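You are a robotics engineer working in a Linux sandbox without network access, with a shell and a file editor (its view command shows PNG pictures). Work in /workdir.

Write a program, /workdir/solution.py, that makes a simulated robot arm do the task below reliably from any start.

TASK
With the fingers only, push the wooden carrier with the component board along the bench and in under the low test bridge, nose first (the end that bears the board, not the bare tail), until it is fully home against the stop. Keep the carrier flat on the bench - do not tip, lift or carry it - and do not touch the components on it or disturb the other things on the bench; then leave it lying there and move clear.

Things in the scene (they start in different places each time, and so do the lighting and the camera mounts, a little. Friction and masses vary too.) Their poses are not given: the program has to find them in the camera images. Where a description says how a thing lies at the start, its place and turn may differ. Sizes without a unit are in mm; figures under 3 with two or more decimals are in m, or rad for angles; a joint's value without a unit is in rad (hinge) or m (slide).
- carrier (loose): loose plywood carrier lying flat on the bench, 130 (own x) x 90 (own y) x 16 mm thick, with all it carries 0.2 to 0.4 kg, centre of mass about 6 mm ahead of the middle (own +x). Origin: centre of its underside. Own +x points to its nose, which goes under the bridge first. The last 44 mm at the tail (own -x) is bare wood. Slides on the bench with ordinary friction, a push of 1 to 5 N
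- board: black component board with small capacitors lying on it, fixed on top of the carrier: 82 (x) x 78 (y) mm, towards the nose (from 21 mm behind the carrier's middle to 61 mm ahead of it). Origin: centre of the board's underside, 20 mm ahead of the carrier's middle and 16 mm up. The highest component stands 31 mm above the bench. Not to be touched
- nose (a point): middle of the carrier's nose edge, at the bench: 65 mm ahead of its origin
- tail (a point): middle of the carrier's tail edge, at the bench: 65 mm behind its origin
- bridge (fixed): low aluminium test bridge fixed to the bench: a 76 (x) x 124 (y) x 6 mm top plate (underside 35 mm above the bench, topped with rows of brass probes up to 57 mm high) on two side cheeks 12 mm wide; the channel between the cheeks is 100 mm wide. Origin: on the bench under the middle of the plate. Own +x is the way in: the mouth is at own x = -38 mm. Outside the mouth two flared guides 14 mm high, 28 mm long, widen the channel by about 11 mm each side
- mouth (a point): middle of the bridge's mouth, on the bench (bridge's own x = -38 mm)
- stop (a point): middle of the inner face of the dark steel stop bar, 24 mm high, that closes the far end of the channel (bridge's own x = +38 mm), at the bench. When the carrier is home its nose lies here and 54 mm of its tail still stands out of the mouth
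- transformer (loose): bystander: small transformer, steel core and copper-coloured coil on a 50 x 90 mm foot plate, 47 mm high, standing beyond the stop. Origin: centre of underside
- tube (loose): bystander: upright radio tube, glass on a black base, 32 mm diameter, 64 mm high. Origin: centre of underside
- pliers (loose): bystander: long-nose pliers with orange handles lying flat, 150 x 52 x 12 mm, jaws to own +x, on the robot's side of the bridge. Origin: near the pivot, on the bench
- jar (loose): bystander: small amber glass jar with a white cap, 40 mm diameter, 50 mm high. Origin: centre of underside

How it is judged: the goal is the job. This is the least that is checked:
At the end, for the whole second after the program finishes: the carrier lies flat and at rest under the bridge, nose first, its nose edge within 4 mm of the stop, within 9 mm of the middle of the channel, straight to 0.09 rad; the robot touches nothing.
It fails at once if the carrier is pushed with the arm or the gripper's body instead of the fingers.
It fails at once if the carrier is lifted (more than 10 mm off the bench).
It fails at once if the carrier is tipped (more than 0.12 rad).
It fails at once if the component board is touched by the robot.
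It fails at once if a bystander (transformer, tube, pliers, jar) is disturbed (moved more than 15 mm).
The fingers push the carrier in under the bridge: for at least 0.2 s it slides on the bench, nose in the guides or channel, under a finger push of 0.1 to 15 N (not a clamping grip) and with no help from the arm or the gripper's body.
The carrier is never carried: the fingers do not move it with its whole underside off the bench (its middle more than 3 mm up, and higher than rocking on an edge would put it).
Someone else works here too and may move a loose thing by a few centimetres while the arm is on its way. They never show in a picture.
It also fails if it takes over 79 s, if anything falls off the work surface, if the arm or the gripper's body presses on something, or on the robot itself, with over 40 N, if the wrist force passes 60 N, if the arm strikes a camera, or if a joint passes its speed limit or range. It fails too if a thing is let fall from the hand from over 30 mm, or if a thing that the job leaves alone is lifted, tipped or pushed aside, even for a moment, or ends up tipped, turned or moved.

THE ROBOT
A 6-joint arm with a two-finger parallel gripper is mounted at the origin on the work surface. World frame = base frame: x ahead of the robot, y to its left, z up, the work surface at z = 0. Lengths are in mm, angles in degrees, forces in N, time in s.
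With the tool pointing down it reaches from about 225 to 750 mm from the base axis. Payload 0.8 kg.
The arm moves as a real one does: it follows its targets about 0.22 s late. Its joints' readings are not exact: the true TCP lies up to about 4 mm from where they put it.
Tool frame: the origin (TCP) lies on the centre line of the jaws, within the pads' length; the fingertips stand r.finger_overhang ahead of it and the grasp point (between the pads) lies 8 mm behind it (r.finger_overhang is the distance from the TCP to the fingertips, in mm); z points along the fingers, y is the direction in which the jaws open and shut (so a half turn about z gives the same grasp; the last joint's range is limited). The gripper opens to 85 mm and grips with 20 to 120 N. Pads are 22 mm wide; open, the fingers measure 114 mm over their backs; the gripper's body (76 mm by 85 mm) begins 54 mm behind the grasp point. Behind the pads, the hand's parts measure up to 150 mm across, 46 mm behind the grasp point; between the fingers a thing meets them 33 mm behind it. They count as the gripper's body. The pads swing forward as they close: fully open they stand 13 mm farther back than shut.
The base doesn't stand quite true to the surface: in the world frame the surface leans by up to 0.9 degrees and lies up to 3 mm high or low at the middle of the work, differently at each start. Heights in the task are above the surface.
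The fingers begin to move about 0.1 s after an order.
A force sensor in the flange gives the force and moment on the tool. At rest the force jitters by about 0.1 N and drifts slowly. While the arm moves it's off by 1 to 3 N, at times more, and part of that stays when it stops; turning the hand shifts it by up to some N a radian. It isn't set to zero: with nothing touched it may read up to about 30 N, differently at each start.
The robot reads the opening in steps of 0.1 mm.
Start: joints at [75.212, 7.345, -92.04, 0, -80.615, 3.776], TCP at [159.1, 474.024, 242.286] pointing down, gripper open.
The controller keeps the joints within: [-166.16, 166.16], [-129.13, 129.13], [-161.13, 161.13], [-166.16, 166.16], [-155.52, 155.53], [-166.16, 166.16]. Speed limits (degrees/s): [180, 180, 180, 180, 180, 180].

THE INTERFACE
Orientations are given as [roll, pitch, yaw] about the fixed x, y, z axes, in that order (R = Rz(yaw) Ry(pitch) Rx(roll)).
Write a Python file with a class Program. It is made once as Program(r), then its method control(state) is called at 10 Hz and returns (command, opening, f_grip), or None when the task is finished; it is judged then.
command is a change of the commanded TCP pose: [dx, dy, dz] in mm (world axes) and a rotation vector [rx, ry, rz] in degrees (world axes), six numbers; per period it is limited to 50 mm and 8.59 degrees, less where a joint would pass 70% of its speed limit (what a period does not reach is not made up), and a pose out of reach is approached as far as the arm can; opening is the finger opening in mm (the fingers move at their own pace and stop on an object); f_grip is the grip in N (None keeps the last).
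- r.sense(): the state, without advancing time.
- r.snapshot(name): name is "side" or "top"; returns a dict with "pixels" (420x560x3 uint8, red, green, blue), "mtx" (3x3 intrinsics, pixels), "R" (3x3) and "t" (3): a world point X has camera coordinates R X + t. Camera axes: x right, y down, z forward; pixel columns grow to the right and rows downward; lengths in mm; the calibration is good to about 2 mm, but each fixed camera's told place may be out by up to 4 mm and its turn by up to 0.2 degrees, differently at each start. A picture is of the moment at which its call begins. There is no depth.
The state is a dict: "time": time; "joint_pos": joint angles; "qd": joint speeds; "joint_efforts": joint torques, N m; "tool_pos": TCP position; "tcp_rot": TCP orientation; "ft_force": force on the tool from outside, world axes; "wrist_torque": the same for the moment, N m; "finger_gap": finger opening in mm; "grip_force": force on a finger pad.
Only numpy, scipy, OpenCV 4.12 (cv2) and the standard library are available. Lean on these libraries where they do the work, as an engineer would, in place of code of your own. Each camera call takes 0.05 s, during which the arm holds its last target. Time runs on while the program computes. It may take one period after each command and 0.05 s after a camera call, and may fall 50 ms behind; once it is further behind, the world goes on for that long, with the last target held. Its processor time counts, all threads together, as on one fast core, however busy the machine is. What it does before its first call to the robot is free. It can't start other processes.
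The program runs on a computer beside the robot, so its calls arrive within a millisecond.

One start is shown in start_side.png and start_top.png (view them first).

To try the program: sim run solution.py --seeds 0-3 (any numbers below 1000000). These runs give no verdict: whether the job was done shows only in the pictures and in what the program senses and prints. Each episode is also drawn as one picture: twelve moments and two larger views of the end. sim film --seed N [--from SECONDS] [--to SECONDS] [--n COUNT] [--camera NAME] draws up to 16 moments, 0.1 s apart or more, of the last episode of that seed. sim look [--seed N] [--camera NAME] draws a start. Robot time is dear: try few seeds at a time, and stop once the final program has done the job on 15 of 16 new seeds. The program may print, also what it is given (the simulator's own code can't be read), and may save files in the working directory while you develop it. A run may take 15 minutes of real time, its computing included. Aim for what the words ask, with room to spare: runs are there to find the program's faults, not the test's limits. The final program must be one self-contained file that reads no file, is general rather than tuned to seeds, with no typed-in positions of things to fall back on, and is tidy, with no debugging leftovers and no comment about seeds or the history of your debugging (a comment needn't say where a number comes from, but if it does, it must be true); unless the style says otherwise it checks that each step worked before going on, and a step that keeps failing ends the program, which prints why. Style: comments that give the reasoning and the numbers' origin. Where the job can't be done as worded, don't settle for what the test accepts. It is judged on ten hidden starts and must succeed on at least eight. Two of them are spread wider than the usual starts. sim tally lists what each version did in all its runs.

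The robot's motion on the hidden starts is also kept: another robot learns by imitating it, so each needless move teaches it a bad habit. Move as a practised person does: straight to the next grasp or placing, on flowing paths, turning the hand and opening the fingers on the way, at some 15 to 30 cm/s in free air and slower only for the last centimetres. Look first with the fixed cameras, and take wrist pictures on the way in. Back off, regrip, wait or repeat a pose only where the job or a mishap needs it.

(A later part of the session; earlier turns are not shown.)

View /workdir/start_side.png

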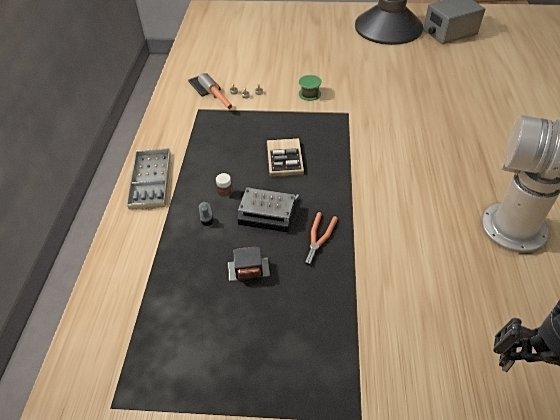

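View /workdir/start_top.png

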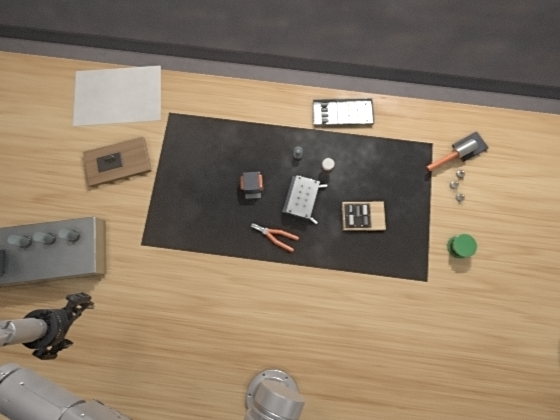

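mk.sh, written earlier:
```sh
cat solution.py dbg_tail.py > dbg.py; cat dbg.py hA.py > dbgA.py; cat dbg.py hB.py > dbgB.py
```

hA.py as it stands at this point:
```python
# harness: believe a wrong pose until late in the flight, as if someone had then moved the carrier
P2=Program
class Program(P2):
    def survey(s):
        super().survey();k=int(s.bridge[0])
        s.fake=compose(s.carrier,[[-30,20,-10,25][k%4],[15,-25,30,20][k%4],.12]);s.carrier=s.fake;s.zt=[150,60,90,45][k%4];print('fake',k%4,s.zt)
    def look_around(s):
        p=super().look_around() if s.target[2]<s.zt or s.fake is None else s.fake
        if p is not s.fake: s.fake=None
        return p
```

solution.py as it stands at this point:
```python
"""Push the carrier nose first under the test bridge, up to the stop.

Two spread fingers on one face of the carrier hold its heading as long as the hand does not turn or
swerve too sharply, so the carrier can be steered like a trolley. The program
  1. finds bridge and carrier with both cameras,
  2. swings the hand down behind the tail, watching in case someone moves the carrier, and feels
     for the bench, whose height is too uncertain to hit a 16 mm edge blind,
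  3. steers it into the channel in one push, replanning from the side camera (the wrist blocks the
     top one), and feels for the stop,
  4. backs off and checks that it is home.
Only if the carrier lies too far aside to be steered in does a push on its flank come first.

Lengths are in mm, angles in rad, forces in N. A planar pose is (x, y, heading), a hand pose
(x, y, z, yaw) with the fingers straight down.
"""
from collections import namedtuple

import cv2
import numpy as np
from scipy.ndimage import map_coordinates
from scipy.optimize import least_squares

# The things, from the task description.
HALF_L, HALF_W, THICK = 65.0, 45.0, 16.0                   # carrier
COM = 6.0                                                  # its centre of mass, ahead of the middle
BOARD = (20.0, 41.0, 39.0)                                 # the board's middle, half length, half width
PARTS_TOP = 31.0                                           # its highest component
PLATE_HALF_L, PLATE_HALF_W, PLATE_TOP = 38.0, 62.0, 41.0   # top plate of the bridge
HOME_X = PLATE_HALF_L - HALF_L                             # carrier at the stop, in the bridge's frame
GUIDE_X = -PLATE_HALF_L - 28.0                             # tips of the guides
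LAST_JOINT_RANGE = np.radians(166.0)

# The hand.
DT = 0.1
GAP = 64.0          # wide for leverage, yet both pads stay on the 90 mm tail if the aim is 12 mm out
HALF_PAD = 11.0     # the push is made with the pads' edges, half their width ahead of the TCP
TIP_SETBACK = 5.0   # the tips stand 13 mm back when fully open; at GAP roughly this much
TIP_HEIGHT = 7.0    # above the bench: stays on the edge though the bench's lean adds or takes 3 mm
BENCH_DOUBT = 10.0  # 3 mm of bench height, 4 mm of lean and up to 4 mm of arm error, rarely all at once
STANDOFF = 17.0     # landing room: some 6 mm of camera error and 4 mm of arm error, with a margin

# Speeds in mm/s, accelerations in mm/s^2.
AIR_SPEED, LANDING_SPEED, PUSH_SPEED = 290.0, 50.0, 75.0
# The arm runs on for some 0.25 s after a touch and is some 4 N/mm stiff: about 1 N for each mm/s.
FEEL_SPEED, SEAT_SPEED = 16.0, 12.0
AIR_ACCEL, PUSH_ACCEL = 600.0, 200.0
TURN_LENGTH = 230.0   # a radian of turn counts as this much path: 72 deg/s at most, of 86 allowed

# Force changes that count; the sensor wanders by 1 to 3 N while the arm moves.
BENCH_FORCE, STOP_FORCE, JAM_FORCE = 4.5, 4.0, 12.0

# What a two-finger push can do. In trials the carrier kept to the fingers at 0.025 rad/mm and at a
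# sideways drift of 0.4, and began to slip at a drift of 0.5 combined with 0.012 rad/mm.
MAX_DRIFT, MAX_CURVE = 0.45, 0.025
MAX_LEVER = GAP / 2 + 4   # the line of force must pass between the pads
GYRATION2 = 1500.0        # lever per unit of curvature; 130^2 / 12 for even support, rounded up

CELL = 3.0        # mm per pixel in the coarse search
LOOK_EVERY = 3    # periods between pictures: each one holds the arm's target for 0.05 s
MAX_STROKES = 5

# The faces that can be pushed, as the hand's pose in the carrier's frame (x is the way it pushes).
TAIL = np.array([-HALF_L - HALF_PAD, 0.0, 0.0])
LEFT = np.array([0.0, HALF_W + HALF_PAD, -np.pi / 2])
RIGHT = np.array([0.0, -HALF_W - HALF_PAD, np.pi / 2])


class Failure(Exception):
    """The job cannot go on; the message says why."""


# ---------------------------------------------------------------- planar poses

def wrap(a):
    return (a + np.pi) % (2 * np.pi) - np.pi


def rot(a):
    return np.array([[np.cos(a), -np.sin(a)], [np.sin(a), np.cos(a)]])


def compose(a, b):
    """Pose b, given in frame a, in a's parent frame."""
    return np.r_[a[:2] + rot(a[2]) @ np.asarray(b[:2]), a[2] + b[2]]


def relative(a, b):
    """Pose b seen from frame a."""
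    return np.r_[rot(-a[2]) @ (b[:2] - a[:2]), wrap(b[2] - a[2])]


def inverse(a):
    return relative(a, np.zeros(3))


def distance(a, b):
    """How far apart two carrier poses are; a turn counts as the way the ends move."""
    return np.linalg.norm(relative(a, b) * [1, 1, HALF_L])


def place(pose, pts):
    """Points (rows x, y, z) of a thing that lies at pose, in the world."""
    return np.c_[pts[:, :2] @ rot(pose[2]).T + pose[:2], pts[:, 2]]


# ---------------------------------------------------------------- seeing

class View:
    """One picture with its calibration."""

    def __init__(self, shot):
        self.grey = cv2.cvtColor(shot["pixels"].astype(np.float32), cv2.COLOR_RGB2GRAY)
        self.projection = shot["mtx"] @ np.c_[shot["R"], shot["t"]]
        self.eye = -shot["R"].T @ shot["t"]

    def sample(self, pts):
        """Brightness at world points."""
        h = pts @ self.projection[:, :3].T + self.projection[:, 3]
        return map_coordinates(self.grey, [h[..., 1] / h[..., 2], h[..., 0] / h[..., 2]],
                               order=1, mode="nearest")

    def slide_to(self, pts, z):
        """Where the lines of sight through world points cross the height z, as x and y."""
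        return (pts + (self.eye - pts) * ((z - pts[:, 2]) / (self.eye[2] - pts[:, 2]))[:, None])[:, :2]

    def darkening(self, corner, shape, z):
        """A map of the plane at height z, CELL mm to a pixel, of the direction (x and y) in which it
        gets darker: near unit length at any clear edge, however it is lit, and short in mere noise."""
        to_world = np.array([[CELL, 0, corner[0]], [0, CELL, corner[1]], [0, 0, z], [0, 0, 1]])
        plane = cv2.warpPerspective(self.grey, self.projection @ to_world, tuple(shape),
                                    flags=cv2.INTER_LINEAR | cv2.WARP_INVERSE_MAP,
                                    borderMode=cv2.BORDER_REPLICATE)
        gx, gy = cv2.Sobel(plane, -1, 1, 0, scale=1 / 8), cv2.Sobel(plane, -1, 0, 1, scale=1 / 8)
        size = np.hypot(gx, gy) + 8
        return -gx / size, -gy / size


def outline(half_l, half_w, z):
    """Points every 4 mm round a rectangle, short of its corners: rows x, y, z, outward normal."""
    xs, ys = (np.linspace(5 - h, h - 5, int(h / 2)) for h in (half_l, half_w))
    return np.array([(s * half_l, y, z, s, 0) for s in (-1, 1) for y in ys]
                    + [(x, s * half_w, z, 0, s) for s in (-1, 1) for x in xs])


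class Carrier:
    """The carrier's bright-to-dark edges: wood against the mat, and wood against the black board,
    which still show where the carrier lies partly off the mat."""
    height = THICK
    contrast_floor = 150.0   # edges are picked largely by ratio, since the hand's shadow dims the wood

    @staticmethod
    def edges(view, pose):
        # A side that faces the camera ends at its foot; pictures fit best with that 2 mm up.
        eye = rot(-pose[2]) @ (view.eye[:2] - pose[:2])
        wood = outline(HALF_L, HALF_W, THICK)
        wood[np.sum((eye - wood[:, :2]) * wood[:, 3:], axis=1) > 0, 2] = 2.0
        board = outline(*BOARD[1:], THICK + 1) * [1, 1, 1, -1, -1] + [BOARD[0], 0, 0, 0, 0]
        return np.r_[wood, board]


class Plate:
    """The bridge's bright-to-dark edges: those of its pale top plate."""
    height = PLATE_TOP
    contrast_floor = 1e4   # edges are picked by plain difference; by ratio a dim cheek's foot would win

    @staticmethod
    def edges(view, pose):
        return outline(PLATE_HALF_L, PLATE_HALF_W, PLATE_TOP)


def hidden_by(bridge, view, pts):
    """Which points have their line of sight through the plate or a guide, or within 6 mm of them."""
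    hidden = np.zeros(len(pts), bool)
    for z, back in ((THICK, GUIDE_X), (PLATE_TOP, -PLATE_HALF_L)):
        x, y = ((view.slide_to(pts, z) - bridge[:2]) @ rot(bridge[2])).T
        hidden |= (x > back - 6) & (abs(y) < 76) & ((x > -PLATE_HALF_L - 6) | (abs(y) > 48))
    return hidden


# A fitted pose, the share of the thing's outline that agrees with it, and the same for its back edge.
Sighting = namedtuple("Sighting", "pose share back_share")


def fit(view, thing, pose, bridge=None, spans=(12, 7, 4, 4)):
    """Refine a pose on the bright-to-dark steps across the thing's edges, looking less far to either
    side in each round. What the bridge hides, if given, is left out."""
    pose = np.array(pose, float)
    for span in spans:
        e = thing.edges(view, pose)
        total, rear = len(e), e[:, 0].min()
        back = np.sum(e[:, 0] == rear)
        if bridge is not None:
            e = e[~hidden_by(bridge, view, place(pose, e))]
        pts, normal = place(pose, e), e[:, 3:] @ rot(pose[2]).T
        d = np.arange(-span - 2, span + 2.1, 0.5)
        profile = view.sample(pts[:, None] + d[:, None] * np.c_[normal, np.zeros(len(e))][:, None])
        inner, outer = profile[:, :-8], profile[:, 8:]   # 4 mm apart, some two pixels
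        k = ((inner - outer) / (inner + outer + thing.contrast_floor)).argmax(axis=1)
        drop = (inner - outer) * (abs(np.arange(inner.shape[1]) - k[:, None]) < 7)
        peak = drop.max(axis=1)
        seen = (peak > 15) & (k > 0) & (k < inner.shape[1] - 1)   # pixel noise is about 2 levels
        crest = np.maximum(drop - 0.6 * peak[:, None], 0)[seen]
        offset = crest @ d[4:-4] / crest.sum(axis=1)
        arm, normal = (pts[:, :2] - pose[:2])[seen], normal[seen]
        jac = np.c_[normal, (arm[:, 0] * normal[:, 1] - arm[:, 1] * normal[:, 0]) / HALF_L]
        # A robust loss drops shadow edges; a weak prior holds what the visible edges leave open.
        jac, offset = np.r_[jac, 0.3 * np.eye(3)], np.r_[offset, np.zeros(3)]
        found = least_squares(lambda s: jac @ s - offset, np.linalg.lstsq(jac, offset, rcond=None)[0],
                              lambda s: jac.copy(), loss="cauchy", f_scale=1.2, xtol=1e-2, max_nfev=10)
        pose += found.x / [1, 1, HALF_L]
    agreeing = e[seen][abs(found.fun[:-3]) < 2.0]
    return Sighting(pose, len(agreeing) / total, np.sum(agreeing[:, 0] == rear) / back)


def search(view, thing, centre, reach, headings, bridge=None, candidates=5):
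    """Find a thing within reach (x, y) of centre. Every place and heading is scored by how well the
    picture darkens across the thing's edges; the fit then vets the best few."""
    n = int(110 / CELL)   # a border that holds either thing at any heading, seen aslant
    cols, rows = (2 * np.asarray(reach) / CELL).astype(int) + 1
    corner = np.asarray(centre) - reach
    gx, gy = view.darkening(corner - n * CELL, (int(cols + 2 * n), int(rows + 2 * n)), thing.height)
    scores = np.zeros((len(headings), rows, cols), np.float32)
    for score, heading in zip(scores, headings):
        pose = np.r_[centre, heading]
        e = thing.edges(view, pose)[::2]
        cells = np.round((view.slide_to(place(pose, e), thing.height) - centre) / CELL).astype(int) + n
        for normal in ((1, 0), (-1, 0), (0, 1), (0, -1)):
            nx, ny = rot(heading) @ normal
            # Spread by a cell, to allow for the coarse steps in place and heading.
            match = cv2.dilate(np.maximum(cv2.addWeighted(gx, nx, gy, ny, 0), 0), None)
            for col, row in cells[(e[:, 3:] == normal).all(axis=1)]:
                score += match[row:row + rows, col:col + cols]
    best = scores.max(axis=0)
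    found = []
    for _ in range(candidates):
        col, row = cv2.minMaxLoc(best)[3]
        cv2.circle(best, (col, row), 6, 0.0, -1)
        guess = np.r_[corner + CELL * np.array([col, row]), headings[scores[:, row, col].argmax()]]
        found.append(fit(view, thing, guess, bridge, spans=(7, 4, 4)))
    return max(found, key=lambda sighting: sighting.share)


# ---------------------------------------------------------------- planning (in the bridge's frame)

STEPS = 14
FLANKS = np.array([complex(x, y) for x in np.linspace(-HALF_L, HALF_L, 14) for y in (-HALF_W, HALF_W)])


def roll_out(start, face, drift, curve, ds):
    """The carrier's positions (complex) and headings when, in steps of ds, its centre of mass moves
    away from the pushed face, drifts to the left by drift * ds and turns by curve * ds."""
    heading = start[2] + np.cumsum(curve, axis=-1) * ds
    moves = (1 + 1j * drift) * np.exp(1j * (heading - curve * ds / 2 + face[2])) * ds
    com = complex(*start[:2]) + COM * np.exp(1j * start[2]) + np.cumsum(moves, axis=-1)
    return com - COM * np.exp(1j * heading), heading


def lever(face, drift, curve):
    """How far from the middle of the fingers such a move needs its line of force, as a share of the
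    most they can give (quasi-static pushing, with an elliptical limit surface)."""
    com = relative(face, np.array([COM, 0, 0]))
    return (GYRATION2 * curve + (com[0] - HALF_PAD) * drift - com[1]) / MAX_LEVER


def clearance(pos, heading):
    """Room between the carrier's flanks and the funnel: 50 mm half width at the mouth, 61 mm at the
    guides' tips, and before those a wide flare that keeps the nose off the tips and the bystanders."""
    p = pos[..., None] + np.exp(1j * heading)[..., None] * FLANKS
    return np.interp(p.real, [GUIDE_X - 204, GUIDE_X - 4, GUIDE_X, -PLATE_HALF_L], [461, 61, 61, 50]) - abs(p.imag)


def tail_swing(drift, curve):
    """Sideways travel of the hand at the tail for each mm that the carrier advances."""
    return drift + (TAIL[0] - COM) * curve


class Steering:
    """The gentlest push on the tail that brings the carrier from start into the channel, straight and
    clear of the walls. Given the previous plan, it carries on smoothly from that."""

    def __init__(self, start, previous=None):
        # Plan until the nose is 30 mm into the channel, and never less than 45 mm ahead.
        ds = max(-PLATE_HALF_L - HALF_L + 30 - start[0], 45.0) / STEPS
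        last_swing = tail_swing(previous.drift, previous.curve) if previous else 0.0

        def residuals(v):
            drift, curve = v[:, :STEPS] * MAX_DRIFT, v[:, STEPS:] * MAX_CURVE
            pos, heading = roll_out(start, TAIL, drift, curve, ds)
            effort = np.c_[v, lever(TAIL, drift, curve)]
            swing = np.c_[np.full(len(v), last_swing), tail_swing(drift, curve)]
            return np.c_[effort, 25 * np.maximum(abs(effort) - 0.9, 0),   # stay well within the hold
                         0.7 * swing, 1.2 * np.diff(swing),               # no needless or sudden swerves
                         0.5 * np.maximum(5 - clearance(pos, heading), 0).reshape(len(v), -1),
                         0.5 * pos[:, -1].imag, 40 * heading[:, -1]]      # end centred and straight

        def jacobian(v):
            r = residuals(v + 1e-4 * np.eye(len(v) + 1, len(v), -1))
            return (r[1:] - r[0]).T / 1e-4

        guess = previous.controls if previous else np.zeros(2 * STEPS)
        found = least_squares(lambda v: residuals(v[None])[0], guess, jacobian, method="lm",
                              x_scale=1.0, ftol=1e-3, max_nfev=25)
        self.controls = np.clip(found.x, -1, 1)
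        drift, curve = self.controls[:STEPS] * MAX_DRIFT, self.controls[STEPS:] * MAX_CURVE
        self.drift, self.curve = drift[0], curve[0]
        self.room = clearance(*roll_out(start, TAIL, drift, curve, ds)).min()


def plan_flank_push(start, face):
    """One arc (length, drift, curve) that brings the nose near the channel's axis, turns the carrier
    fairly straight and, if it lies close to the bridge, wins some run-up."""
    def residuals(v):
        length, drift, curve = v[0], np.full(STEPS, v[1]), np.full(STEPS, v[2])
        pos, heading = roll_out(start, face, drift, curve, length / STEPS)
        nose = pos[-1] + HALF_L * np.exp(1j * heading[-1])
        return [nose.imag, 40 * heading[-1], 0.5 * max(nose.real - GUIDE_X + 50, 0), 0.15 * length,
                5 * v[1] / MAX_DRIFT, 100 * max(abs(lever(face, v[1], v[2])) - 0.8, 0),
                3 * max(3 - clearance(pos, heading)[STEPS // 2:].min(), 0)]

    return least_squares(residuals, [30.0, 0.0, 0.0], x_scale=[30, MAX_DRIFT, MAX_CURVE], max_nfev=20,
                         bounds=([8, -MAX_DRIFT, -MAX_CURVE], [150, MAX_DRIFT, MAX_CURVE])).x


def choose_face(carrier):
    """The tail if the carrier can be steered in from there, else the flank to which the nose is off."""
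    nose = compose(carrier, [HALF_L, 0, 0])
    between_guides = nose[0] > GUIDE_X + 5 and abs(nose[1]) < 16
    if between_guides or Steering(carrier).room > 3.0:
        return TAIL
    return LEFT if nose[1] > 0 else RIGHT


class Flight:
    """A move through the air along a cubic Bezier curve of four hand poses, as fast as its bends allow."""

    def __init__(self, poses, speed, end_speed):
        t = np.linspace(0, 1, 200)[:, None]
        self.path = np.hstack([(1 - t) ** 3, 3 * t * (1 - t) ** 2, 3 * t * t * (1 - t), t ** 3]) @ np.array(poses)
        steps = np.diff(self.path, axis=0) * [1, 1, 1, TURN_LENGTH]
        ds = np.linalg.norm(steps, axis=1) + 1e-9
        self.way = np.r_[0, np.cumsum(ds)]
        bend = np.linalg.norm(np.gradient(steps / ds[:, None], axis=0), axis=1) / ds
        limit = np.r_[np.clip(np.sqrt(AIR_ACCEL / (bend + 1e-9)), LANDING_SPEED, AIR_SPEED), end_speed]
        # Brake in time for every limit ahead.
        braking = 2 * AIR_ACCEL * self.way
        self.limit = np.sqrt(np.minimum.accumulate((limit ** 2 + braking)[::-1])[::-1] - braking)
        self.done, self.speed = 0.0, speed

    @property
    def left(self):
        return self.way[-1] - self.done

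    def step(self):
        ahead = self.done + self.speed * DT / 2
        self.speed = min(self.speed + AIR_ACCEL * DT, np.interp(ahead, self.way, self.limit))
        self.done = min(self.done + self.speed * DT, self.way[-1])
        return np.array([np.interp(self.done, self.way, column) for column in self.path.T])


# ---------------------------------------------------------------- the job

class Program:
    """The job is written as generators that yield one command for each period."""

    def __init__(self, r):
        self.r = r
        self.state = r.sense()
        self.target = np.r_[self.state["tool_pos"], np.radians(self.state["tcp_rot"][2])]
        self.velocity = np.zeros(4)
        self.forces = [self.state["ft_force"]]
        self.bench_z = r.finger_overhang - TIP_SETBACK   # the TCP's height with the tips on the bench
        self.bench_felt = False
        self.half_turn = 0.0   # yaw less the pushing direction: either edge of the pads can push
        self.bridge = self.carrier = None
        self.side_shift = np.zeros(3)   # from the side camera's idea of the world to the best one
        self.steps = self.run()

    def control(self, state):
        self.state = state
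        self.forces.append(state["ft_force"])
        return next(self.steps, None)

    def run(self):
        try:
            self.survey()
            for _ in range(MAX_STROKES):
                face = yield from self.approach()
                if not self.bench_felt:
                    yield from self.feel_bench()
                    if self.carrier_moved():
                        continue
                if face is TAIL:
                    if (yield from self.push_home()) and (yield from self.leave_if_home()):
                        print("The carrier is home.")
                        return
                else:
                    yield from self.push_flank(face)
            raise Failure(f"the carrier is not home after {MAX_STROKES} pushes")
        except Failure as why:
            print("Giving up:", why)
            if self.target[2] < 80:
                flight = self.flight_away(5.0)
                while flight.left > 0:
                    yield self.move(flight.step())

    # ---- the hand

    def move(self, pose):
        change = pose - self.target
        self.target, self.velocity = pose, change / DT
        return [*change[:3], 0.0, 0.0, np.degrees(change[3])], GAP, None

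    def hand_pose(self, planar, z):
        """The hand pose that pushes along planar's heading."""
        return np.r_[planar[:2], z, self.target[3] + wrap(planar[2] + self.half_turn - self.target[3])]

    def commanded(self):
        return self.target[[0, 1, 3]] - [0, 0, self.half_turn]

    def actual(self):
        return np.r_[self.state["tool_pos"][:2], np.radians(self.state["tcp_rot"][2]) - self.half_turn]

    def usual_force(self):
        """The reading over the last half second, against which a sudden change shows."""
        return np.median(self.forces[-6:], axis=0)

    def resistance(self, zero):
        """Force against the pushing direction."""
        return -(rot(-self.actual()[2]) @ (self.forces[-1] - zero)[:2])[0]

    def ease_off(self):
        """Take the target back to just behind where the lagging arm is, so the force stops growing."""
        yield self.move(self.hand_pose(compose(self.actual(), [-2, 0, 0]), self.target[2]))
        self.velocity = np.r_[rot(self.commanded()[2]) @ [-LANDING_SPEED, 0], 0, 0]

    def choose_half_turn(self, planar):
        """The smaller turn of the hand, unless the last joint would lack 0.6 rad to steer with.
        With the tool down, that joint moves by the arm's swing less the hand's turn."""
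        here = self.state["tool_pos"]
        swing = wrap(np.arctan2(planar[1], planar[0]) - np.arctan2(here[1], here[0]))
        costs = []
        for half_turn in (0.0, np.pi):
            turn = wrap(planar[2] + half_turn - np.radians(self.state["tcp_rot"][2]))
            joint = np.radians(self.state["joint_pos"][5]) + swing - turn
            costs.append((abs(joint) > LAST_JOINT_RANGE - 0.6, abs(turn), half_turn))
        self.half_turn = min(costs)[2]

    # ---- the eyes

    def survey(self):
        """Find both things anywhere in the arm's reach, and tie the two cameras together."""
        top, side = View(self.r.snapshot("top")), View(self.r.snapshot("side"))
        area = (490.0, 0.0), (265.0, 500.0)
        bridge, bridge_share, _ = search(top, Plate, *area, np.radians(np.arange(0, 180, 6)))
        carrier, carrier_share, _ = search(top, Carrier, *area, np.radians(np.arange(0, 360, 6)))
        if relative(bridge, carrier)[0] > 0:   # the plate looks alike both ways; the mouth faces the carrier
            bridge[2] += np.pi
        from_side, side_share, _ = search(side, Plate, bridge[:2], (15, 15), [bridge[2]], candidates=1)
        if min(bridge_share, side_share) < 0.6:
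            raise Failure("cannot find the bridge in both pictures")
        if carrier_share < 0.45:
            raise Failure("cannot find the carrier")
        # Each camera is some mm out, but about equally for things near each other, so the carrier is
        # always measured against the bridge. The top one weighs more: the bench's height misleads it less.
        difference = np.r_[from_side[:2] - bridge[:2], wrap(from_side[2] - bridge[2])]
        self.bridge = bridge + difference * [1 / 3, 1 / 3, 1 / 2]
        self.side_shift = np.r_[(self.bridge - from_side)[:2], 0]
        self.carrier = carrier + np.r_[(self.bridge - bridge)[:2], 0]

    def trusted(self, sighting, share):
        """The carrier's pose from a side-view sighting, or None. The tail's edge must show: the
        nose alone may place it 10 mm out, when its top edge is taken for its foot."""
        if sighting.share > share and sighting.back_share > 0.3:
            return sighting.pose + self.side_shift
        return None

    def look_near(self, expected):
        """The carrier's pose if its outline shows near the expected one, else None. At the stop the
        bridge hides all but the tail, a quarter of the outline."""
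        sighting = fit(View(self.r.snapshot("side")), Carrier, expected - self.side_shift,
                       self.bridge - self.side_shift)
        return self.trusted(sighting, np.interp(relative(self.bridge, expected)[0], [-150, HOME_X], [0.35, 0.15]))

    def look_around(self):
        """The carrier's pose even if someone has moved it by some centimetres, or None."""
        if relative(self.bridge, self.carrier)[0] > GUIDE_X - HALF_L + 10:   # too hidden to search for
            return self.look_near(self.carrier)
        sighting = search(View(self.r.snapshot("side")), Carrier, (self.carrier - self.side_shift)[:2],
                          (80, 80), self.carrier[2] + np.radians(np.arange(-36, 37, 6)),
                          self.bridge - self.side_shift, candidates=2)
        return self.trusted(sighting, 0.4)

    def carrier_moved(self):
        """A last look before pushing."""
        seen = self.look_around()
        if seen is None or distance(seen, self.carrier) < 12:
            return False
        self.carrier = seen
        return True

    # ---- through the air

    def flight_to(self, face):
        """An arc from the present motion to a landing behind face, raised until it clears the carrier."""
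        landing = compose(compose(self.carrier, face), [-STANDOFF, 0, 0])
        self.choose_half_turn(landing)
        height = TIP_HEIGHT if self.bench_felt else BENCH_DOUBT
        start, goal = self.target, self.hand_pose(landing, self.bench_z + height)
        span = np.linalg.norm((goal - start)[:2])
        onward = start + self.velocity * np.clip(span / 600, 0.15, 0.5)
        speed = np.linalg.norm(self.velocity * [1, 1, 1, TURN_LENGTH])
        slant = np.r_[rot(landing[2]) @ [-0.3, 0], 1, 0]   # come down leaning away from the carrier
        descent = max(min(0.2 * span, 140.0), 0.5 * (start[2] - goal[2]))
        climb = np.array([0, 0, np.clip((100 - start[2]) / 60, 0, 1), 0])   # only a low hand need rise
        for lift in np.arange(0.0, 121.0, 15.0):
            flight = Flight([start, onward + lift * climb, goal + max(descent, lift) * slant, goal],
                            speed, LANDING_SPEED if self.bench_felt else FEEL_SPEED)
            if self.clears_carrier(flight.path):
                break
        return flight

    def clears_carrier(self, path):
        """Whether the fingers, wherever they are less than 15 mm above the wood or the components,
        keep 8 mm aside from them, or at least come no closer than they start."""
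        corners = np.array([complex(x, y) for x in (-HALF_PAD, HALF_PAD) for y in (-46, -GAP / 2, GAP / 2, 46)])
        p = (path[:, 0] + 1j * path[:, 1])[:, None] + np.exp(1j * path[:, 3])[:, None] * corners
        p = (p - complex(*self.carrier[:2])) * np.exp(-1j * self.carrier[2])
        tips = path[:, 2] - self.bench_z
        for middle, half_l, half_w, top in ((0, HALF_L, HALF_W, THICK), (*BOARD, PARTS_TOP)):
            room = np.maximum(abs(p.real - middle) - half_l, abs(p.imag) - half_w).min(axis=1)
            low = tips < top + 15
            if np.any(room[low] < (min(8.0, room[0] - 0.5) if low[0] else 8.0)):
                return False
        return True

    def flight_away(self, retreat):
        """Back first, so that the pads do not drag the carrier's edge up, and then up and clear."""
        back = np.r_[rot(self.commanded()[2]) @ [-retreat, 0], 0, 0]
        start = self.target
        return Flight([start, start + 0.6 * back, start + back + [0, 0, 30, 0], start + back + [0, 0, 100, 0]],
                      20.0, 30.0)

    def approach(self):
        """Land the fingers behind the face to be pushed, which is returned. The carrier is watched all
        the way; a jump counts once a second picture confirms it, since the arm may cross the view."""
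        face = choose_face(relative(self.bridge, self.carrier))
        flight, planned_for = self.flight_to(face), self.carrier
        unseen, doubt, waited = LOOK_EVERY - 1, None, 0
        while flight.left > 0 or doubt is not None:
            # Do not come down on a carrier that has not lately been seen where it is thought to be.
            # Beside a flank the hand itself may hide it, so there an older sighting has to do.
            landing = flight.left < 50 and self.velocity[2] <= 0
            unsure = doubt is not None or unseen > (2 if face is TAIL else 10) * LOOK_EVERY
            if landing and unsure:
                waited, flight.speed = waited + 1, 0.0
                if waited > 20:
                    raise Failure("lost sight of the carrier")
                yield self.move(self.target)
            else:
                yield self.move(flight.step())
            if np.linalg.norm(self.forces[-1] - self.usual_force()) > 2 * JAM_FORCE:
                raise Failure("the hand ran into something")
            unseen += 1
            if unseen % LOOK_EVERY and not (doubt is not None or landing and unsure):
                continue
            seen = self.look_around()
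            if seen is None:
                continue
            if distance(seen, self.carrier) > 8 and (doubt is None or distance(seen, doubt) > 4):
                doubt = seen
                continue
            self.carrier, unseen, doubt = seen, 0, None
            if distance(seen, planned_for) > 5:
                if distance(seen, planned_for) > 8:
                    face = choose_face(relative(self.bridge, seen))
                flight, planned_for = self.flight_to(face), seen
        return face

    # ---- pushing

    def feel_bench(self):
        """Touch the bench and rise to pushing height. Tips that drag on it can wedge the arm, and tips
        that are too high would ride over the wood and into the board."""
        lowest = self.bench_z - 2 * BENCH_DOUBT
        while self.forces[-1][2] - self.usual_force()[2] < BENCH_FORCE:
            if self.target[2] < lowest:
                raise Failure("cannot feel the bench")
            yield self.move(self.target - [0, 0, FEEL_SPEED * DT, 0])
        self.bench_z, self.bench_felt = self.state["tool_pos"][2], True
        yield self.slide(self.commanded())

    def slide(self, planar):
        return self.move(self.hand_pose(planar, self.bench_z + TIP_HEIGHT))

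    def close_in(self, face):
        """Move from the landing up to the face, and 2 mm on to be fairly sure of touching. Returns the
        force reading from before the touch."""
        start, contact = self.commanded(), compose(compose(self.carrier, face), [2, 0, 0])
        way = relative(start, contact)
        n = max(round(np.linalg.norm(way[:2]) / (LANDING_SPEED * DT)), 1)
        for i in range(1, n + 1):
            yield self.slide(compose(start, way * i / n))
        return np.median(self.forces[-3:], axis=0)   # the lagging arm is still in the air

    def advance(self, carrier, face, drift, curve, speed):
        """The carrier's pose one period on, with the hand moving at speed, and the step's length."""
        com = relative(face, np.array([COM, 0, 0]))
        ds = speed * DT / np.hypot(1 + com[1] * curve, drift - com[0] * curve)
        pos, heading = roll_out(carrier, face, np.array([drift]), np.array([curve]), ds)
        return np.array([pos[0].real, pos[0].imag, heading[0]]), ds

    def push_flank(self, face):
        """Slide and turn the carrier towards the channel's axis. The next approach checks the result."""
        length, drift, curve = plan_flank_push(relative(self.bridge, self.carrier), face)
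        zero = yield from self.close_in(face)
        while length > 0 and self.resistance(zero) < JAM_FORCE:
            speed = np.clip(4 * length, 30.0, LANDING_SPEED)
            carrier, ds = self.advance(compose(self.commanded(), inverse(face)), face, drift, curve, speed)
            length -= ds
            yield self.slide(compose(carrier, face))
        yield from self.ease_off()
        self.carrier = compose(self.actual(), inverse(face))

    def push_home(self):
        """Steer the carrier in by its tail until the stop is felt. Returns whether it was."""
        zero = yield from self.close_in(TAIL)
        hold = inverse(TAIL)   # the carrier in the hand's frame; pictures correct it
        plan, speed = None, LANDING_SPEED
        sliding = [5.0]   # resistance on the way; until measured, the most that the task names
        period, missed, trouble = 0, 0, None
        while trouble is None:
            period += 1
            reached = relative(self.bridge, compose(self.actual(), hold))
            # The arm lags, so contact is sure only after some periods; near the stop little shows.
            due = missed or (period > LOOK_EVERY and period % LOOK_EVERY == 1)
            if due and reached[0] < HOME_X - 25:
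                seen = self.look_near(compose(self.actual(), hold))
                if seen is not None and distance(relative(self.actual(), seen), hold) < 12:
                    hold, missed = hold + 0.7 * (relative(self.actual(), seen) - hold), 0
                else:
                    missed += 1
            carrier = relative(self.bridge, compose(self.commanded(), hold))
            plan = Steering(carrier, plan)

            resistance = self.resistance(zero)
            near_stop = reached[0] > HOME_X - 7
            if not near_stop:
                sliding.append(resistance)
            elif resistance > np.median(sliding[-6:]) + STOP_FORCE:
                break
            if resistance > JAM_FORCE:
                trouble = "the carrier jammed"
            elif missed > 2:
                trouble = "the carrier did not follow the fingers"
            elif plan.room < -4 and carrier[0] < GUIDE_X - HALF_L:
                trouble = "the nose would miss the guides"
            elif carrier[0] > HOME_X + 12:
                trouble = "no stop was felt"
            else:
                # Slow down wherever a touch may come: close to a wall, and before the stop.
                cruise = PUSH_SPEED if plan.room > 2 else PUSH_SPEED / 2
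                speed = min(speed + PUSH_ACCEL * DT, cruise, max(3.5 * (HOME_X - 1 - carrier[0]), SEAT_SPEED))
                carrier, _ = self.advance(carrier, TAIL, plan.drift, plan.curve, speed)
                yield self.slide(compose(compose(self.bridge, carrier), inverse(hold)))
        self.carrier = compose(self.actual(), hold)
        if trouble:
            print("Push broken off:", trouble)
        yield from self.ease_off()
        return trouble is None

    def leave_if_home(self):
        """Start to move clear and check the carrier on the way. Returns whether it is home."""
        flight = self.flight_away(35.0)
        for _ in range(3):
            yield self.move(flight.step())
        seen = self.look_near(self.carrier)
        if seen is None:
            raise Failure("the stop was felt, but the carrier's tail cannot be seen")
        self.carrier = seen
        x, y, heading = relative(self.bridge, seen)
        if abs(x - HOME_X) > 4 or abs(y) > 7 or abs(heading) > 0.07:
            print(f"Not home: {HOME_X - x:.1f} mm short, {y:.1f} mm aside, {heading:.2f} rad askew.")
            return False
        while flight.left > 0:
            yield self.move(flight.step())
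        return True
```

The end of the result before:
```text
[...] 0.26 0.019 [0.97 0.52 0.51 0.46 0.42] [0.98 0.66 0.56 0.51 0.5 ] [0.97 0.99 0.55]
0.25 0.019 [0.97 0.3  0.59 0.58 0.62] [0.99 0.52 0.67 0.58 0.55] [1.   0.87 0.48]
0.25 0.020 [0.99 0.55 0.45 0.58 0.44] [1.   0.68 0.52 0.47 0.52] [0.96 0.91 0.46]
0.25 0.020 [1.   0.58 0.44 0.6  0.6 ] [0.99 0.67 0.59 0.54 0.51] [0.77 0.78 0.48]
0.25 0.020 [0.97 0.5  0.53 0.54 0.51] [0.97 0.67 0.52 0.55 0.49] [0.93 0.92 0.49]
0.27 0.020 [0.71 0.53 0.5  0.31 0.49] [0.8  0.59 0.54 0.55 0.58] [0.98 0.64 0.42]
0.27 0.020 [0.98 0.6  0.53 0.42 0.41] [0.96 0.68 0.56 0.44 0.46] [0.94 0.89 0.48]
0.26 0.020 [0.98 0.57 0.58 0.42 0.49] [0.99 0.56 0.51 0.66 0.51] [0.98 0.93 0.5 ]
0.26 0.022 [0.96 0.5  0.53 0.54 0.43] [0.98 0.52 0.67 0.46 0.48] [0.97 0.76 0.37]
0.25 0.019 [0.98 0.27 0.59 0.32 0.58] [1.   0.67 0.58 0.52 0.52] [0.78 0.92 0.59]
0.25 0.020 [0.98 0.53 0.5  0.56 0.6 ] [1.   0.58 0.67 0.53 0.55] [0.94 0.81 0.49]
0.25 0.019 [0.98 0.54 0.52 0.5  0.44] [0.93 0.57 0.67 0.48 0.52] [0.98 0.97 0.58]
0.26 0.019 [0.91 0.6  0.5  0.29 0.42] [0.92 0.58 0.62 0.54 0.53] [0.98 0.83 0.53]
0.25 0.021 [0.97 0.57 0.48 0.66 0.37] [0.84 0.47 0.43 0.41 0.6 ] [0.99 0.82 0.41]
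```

```bash
cd /workdir; export OMP_NUM_THREADS=1; cat > t5.py <<'E'
from solution import *
import solution,pickle,glob,time
np.set_printoptions(precision=2,suppress=True,linewidth=200,legacy='1.25')
D=np.array([1,1,180/np.pi])
class R:
    finger_overhang=11
    def __init__(s,d):s.d=d
    def sense(s):return s.d['state']
    def snapshot(s,n):return s.d[n]
T=pickle.load(open('data/truth.pkl','rb'))
for f,t in zip(sorted(glob.glob('data/g_1*')),T):
    p=Program(R(pickle.load(open(f,'rb'))));p.survey();e=relative(t[0],p.bridge)*D
    if abs(e).max()>.3: print('bridge diff',e,p.side_shift-t[2])
for f in sorted(glob.glob('data/r_*')):
    d=pickle.load(open(f,'rb'));P=d['pics'];p=Program(R({'top':P[0][2],'side':P[1][2],'state':d['log'][0][0]}));p.survey();c=p.look_around();o=[]
    k=next(i for i,l in enumerate(d['log']) if l[1][2]<20)
    for i,n,sh in P[2:]:
        if i>k+3: break
        s=search(View(sh),Carrier,(c-p.side_shift)[:2]+[20,-15],(80,80),c[2]+np.radians(np.arange(-33,37,6)),p.bridge-p.side_shift,2)
        o.append('%.2f/%.1f%s'%(s.share,s.back_share,'' if distance(s.pose+p.side_shift,c)<3 else '(BAD %.0f)'%distance(s.pose+p.side_shift,c)))
    print(f,*o)
    # pushing pictures
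    o=[];L=[l for l in d['looks'] if l[1]=='near' and l[2] is not None]
    for l,(i,n,sh) in zip(L[::-1],P[::-1]):
        e=compose(d['bridge'],l[2][0]/D);s=fit(View(sh),Carrier,e-d['shift']+[2,3,.01],d['bridge']-d['shift'])
        o.append('%.0f:%.2f/%.1f/%.1f'%(l[2][0][0],s.share,s.back_share,distance(s.pose+d['shift'],e)))
    print('    ',*o[::-1])
E
python3 t5.py
```

```text
data/r_489_138.pkl 0.94/1.0 0.92/1.0 0.94/1.0 0.93/1.0 0.92/1.0 0.95/1.0 0.94/1.0 0.78/0.6 0.83/0.5 0.91/1.0 0.94/1.0
    
data/r_547_119.pkl 0.87/1.0 0.93/1.0 0.91/1.0 0.94/1.0 0.91/1.0 0.92/1.0 0.92/1.0 0.92/1.0 0.92/1.0 0.94/1.0 0.91/1.0 0.91/1.0
     -172:0.89/1.0/0.0 -150:0.92/1.0/0.2 -128:0.84/1.0/0.6 -105:0.66/1.0/0.8 -83:0.53/1.0/0.6 -61:0.40/0.9/0.9 -27:0.17/1.0/0.0
data/r_552_99.pkl 0.74/1.0 0.74/1.0 0.74/1.0 0.74/1.0 0.74/1.0
     -205:0.81/1.0/0.7 -184:0.92/1.0/0.5 -163:0.95/1.0/0.5 -142:0.91/1.0/0.1 -120:0.71/1.0/0.6 -96:0.58/1.0/0.5 -75:0.47/1.0/0.6 -53:0.36/1.0/0.9 -27:0.17/1.0/0.0
data/r_555_56.pkl 0.91/1.0 0.91/1.0 0.91/1.0 0.91/1.0 0.91/1.0 0.91/1.0 0.90/1.0 0.91/1.0 0.91/1.0 0.91/1.0 0.91/1.0 0.91/1.0
     -180:0.90/0.9/0.2 -159:0.95/1.0/0.4 -137:0.85/1.0/0.6 -116:0.68/0.9/1.0 -95:0.55/0.9/0.8 -73:0.46/0.9/1.3 -27:0.17/1.0/0.0
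data/r_568_93.pkl 0.88/1.0 0.85/0.9 0.88/0.9 0.88/0.9 0.87/0.9 0.87/0.9 0.85/0.9 0.87/0.9 0.77/0.5 0.77/0.6 0.87/0.9 0.89/0.9
     -163:0.90/0.8/0.9 -141:0.91/0.9/0.8 -119:0.70/0.9/1.1 -96:0.59/0.8/1.2 -74:0.45/0.9/1.0 -26:0.16/1.0/0.0
data/r_581_233.pkl 0.98/1.0 0.98/1.0 0.98/1.0 0.98/1.0 0.98/1.0 0.98/1.0 0.87/1.0 0.79/0.7 0.81/0.3 0.91/0.5 0.99/1.0 0.98/1.0 0.98/1.0
     -191:0.99/1.0/0.3 -178:0.98/1.0/0.4 -164:0.88/1.0/0.5 -148:0.85/1.0/0.4 -131:0.79/1.0/0.5 -116:0.66/1.0/0.5 -101:0.60/1.0/0.5 -85:0.55/1.0/0.5 -65:0.45/1.0/0.5 -27:0.19/1.0/0.0
data/r_590_93.pkl 0.90/1.0 0.90/1.0 0.91/1.0 0.90/1.0
     -187:0.91/1.0/0.3 -164:0.92/1.0/0.5 -142:0.85/1.0/0.3 -120:0.72/0.9/1.0 -97:0.59/0.8/1.2 -75:0.48/1.0/0.9 -53:0.35/1.0/0.9 -27:0.17/1.0/0.0
data/r_605_186.pkl 0.99/1.0 0.98/1.0 0.98/1.0 0.99/1.0 0.98/1.0 0.99/1.0 0.99/1.0 0.99/1.0 0.96/1.0 0.99/1.0 0.98/1.0
     -182:0.99/1.0/0.3 -161:0.98/1.0/0.4 -140:0.99/1.0/0.4 -117:0.73/1.0/0.8 -95:0.61/0.9/0.9 -74:0.49/1.0/0.9 -27:0.18/1.0/0.0
data/r_629_86.pkl 0.93/1.0 0.93/1.0 0.93/1.0 0.93/1.0
     -168:0.92/1.0/0.5 -149:0.95/1.0/0.5 -129:0.83/1.0/0.9 -109:0.67/1.0/0.9 -90:0.56/0.9/0.9 -71:0.45/1.0/1.0 -27:0.16/1.0/0.0
data/r_656_60.pkl 0.78/1.0 0.74/0.9 0.74/0.9 0.74/0.9 0.74/0.9 0.74/0.9 0.74/0.9 0.74/0.9 0.74/0.9 0.70/0.9 0.73/0.9 0.74/0.9 0.73/0.9
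     -173:0.88/1.0/0.6 -156:0.84/0.2/1.8 -144:0.88/0.9/0.8 -127:0.74/0.9/1.0 -109:0.66/0.9/1.1 -92:0.54/0.8/1.2 -74:0.44/0.8/1.3 -54:0.37/1.0/0.7 -27:0.16/1.0/0.0
```

```bash
cd /workdir; export OMP_NUM_THREADS=1; python3 - <<'E'
s=open('solution.py').read()
def rep(a,b):
    global s
    assert s.count(a)==1,a
    s=s.replace(a,b)
rep('''        """The carrier's pose from a side-view sighting, or None. The tail's edge must show: the
        nose alone may place it 10 mm out, when its top edge is taken for its foot."""
        if sighting.share > share and sighting.back_share > 0.3:''','''        """The carrier's pose from a side-view sighting, or None. Short of a clear view, the tail's
        edge must show: the flanks alone would fit just as well farther along."""
        if sighting.share > share and (sighting.share > 0.7 or sighting.back_share > 0.25):''')
rep("a quarter of the outline","a sixth of the edges")
rep("[-150, HOME_X], [0.35, 0.15]","[-130, HOME_X], [0.45, 0.1]")
rep("self.trusted(sighting, 0.4)","self.trusted(sighting, 0.45)")
rep("carrier_share < 0.45","carrier_share < 0.6")
rep('''                        print("The carrier is home.")
''','')
rep('''        if abs(x - HOME_X) > 4 or abs(y) > 7 or abs(heading) > 0.07:
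            print(f"Not home: {HOME_X - x:.1f} mm short, {y:.1f} mm aside, {heading:.2f} rad askew.")
            return False
        while flight.left > 0:
            yield self.move(flight.step())
        return True''','''        home = abs(x - HOME_X) < 3.5 and abs(y) < 7 and abs(heading) < 0.07   # inside the task's 4, 9, 0.09
        print(f"The carrier is {'home' if home else 'not home'}: {HOME_X - x:.1f} mm from the stop, "
              f"{y:.1f} mm aside, {heading:.3f} rad askew.")
        while home and flight.left > 0:
            yield self.move(flight.step())
        return home''')
open('solution.py','w').write(s)
t=open('dbgC.py').read();open('hC.py','w').write(t[t.index('# harness: push the'):])
E
echo 'cat dbg.py hC.py > dbgC.py' >> mk.sh; sed -i 's/s.zt=\[150,60,90,45\]\[k%4\]/s.zt=30/' hA.py; sh mk.sh; python3 t3.py solution; sim run dbgC.py --seeds 6; sim run dbgB.py --seeds 8,10; sim run dbgA.py --seeds 4,5
```

```text
None 20 [-0.02  0.29  0.05] [2.18 2.05 0.65] []
-30 20 [-0.16  0.23  0.06] [2.22 2.15 0.85] []
-10 19 [-0.31  0.11  0.11] [2.32 2.15 1.24] [(15, 'side')]
10 20 [-0.36  0.2   0.09] [2.5  2.2  1.09] []
30 19 [-0.56  0.12  0.17] [2.16 2.21 1.05] [(0, 'side')]
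[-156.67   91.75  -12.02] [-157.13   93.03  -12.35]
seed 6: ran (25.74 s, 0.24 s of it while the program computed)
  peaks (forces smoothed over 0.04 s; joint_speed as a share of its limit): {'wrist_N': 39.09, 'joint_speed': 0.4}
  printed:
    bridge [489.8 138.5  87.5] rel [-171.5    9.9   -7.4] shift [-1.2 -0. ]
    landed t=4.1 face 90.00662952534756 half 3.141592653589793 rel [-171.4   10.9   -7.5] room 4.9
    bridge [489.7 138.5  87.5] rel [-156.7   91.5  -12. ] shift [-1.3  0. ]
    landed t=14.3 face -90.00662952534756 half 0.0 rel [-156.9   92.7  -12.4] room -41.7
    landed t=20.0 face 0.0 half 0.0 rel [-178.7    7.6   -4.5] room 4.9
    The carrier is home: 0.8 mm from the stop, 0.2 mm aside, -0.000 rad askew.
    final [-27.8   0.2  -0. ] z 11.4 cpu 0.36 0.30 q6 95 miss 0
    hold [73.3 -0.1 -0.3] [73.3 -0.2 -0.2] [73.2 -0.2 -0.3] [72.8 -0.2 -0.4] [72.8 -0.2 -0.3] [73.1 -0.1 -0. ]
seed 6 drawn, picture: /workdir/pics/film_43_6.png
1 run
seed 8: ran (18.3 s, 0.15 s of it while the program computed)
  peaks (forces smoothed over 0.04 s; joint_speed as a share of its limit): {'wrist_N': 26.1, 'joint_speed': 0.38}
  printed:
    bridge [548.  120.   96.6] rel [-176.4   -7.2   -5.2] shift [1.9 1.9]
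    landed t=3.9 face -90.00662952534756 half 0.0 rel [-176.9   -7.1   -5.3] room 4.8
    landed t=8.5 face 90.00662952534756 half 3.141592653589793 rel [-166.6  -57.4  -14.2] room -22.0
    flank plan [53.8  0.3  5.5]
    landed t=12.6 face 0.0 half 0.0 rel [-176.4   -1.9    1.8] room 5.0
    The carrier is home: 0.1 mm from the stop, -0.1 mm aside, -0.004 rad askew.
    final [-27.1  -0.1  -0.2] z 7.2 cpu 0.40 0.05 q6 109 miss 0
    hold [71.7  0.3 -0.3] [71.6  0.1 -0.1] [71.4  0.2 -0.3] [70.8 -0.  -0.1] [71.   0.  -0.2] [71.4 -0.1 -0. ]
seed 10: ran (18.27 s, 0.12 s of it while the program computed)
  peaks (forces smoothed over 0.04 s; joint_speed as a share of its limit): {'wrist_N': 21.7, 'joint_speed': 0.38}
  printed:
    bridge [555.8  56.7  81.9] rel [-191.6  -24.5   13.5] shift [ 1.1 -4. ]
    landed t=4.1 face -90.00662952534756 half 0.0 rel [-190.2  -24.7   13.7] room 4.8
    landed t=8.5 face 90.00662952534756 half 3.141592653589793 rel [-178.8  -51.1  -11.9] room -0.4
    flank plan [48.6  0.1  5.2]
    landed t=12.4 face 0.0 half 0.0 rel [-179.4   -2.9    1.5] room 5.0
    The carrier is home: -0.3 mm from the stop, 0.8 mm aside, 0.017 rad askew.
    final [-26.7   0.8   1. ] z 8.5 cpu 0.32 0.05 q6 102 miss 0
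    hold [76.4  0.3 -0.1] [76.1  0.3 -0.1] [75.7  0.3 -0.2] [75.2  0.2 -0.4] [74.8  0.2 -0.2] [74.9  0.4  0. ]
seed 8 drawn, picture: /workdir/pics/film_45_8.png
seed 10 drawn, picture: /workdir/pics/film_45_10.png
2 run
seed 4: ran (11.11 s, 0.16 s of it while the program computed)
  peaks (forces smoothed over 0.04 s; joint_speed as a share of its limit): {'wrist_N': 14.4, 'joint_speed': 0.22}
  printed:
    bridge [605.7 186.3  80.4] rel [-188.    -8.   -13.3] shift [-1.3 -1.9]
    fake 1 30
      look (3.3583, 'around', array([-188.2,   -9.1,  -13. ])) [581.4 -80.6  32.2]
      look (3.5083, 'around', array([-188.1,   -9. ,  -13.1])) [585.2 -81.2  22.8]
    landed t=4.2 face 0.0 half 0.0 rel [-188.2   -9.1  -13. ] room 4.8
    The carrier is home: 0.2 mm from the stop, 0.2 mm aside, 0.013 rad askew.
    final [-27.2   0.2   0.7] z 10.7 cpu 0.38 0.05 q6 83 miss 0
    hold [73.5  0.8 -0.1] [73.4  1.1 -0.1] [73.5  1.3 -0. ] [73.4  1.5 -0.2] [73.3  1.4 -0.3] [73.3  1.3 -0.2] [73.3  1.6  0.3]
seed 5: ran (11.58 s, 0.23 s of it while the program computed)
  peaks (forces smoothed over 0.04 s; joint_speed as a share of its limit): {'wrist_N': 21.73, 'joint_speed': 0.25}
  printed:
    bridge [534.1 215.7  84.8] rel [-212.6   -8.   -18.3] shift [-0.3  0.5]
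    fake 2 30
      look (3.1333, 'around', array([-210.4,   -9. ,  -18.2])) [456.6 -78.4  40.4]
      look (3.2833, 'around', array([-210.4,   -9. ,  -18.2])) [461.  -82.3  26.3]
    landed t=3.9 face 0.0 half 0.0 rel [-210.4   -9.   -18.2] room 4.7
    The carrier is home: -0.7 mm from the stop, -0.2 mm aside, 0.002 rad askew.
    final [-26.3  -0.2   0.1] z 5.1 cpu 0.37 0.03 q6 87 miss 0
    hold [76.6 -0.2 -0.4] [76.4 -0.3 -0.3] [76.3 -0.5 -0.2] [76.1 -0.4 -0.2] [76.3 -0.6 -0.1] [75.5 -0.6 -0.2] [75.3 -0.7 -0.1] [74.9 -0.7 -0.1]
seed 4 drawn, picture: /workdir/pics/film_47_4.png
seed 5 drawn, picture: /workdir/pics/film_47_5.png
2 run
```

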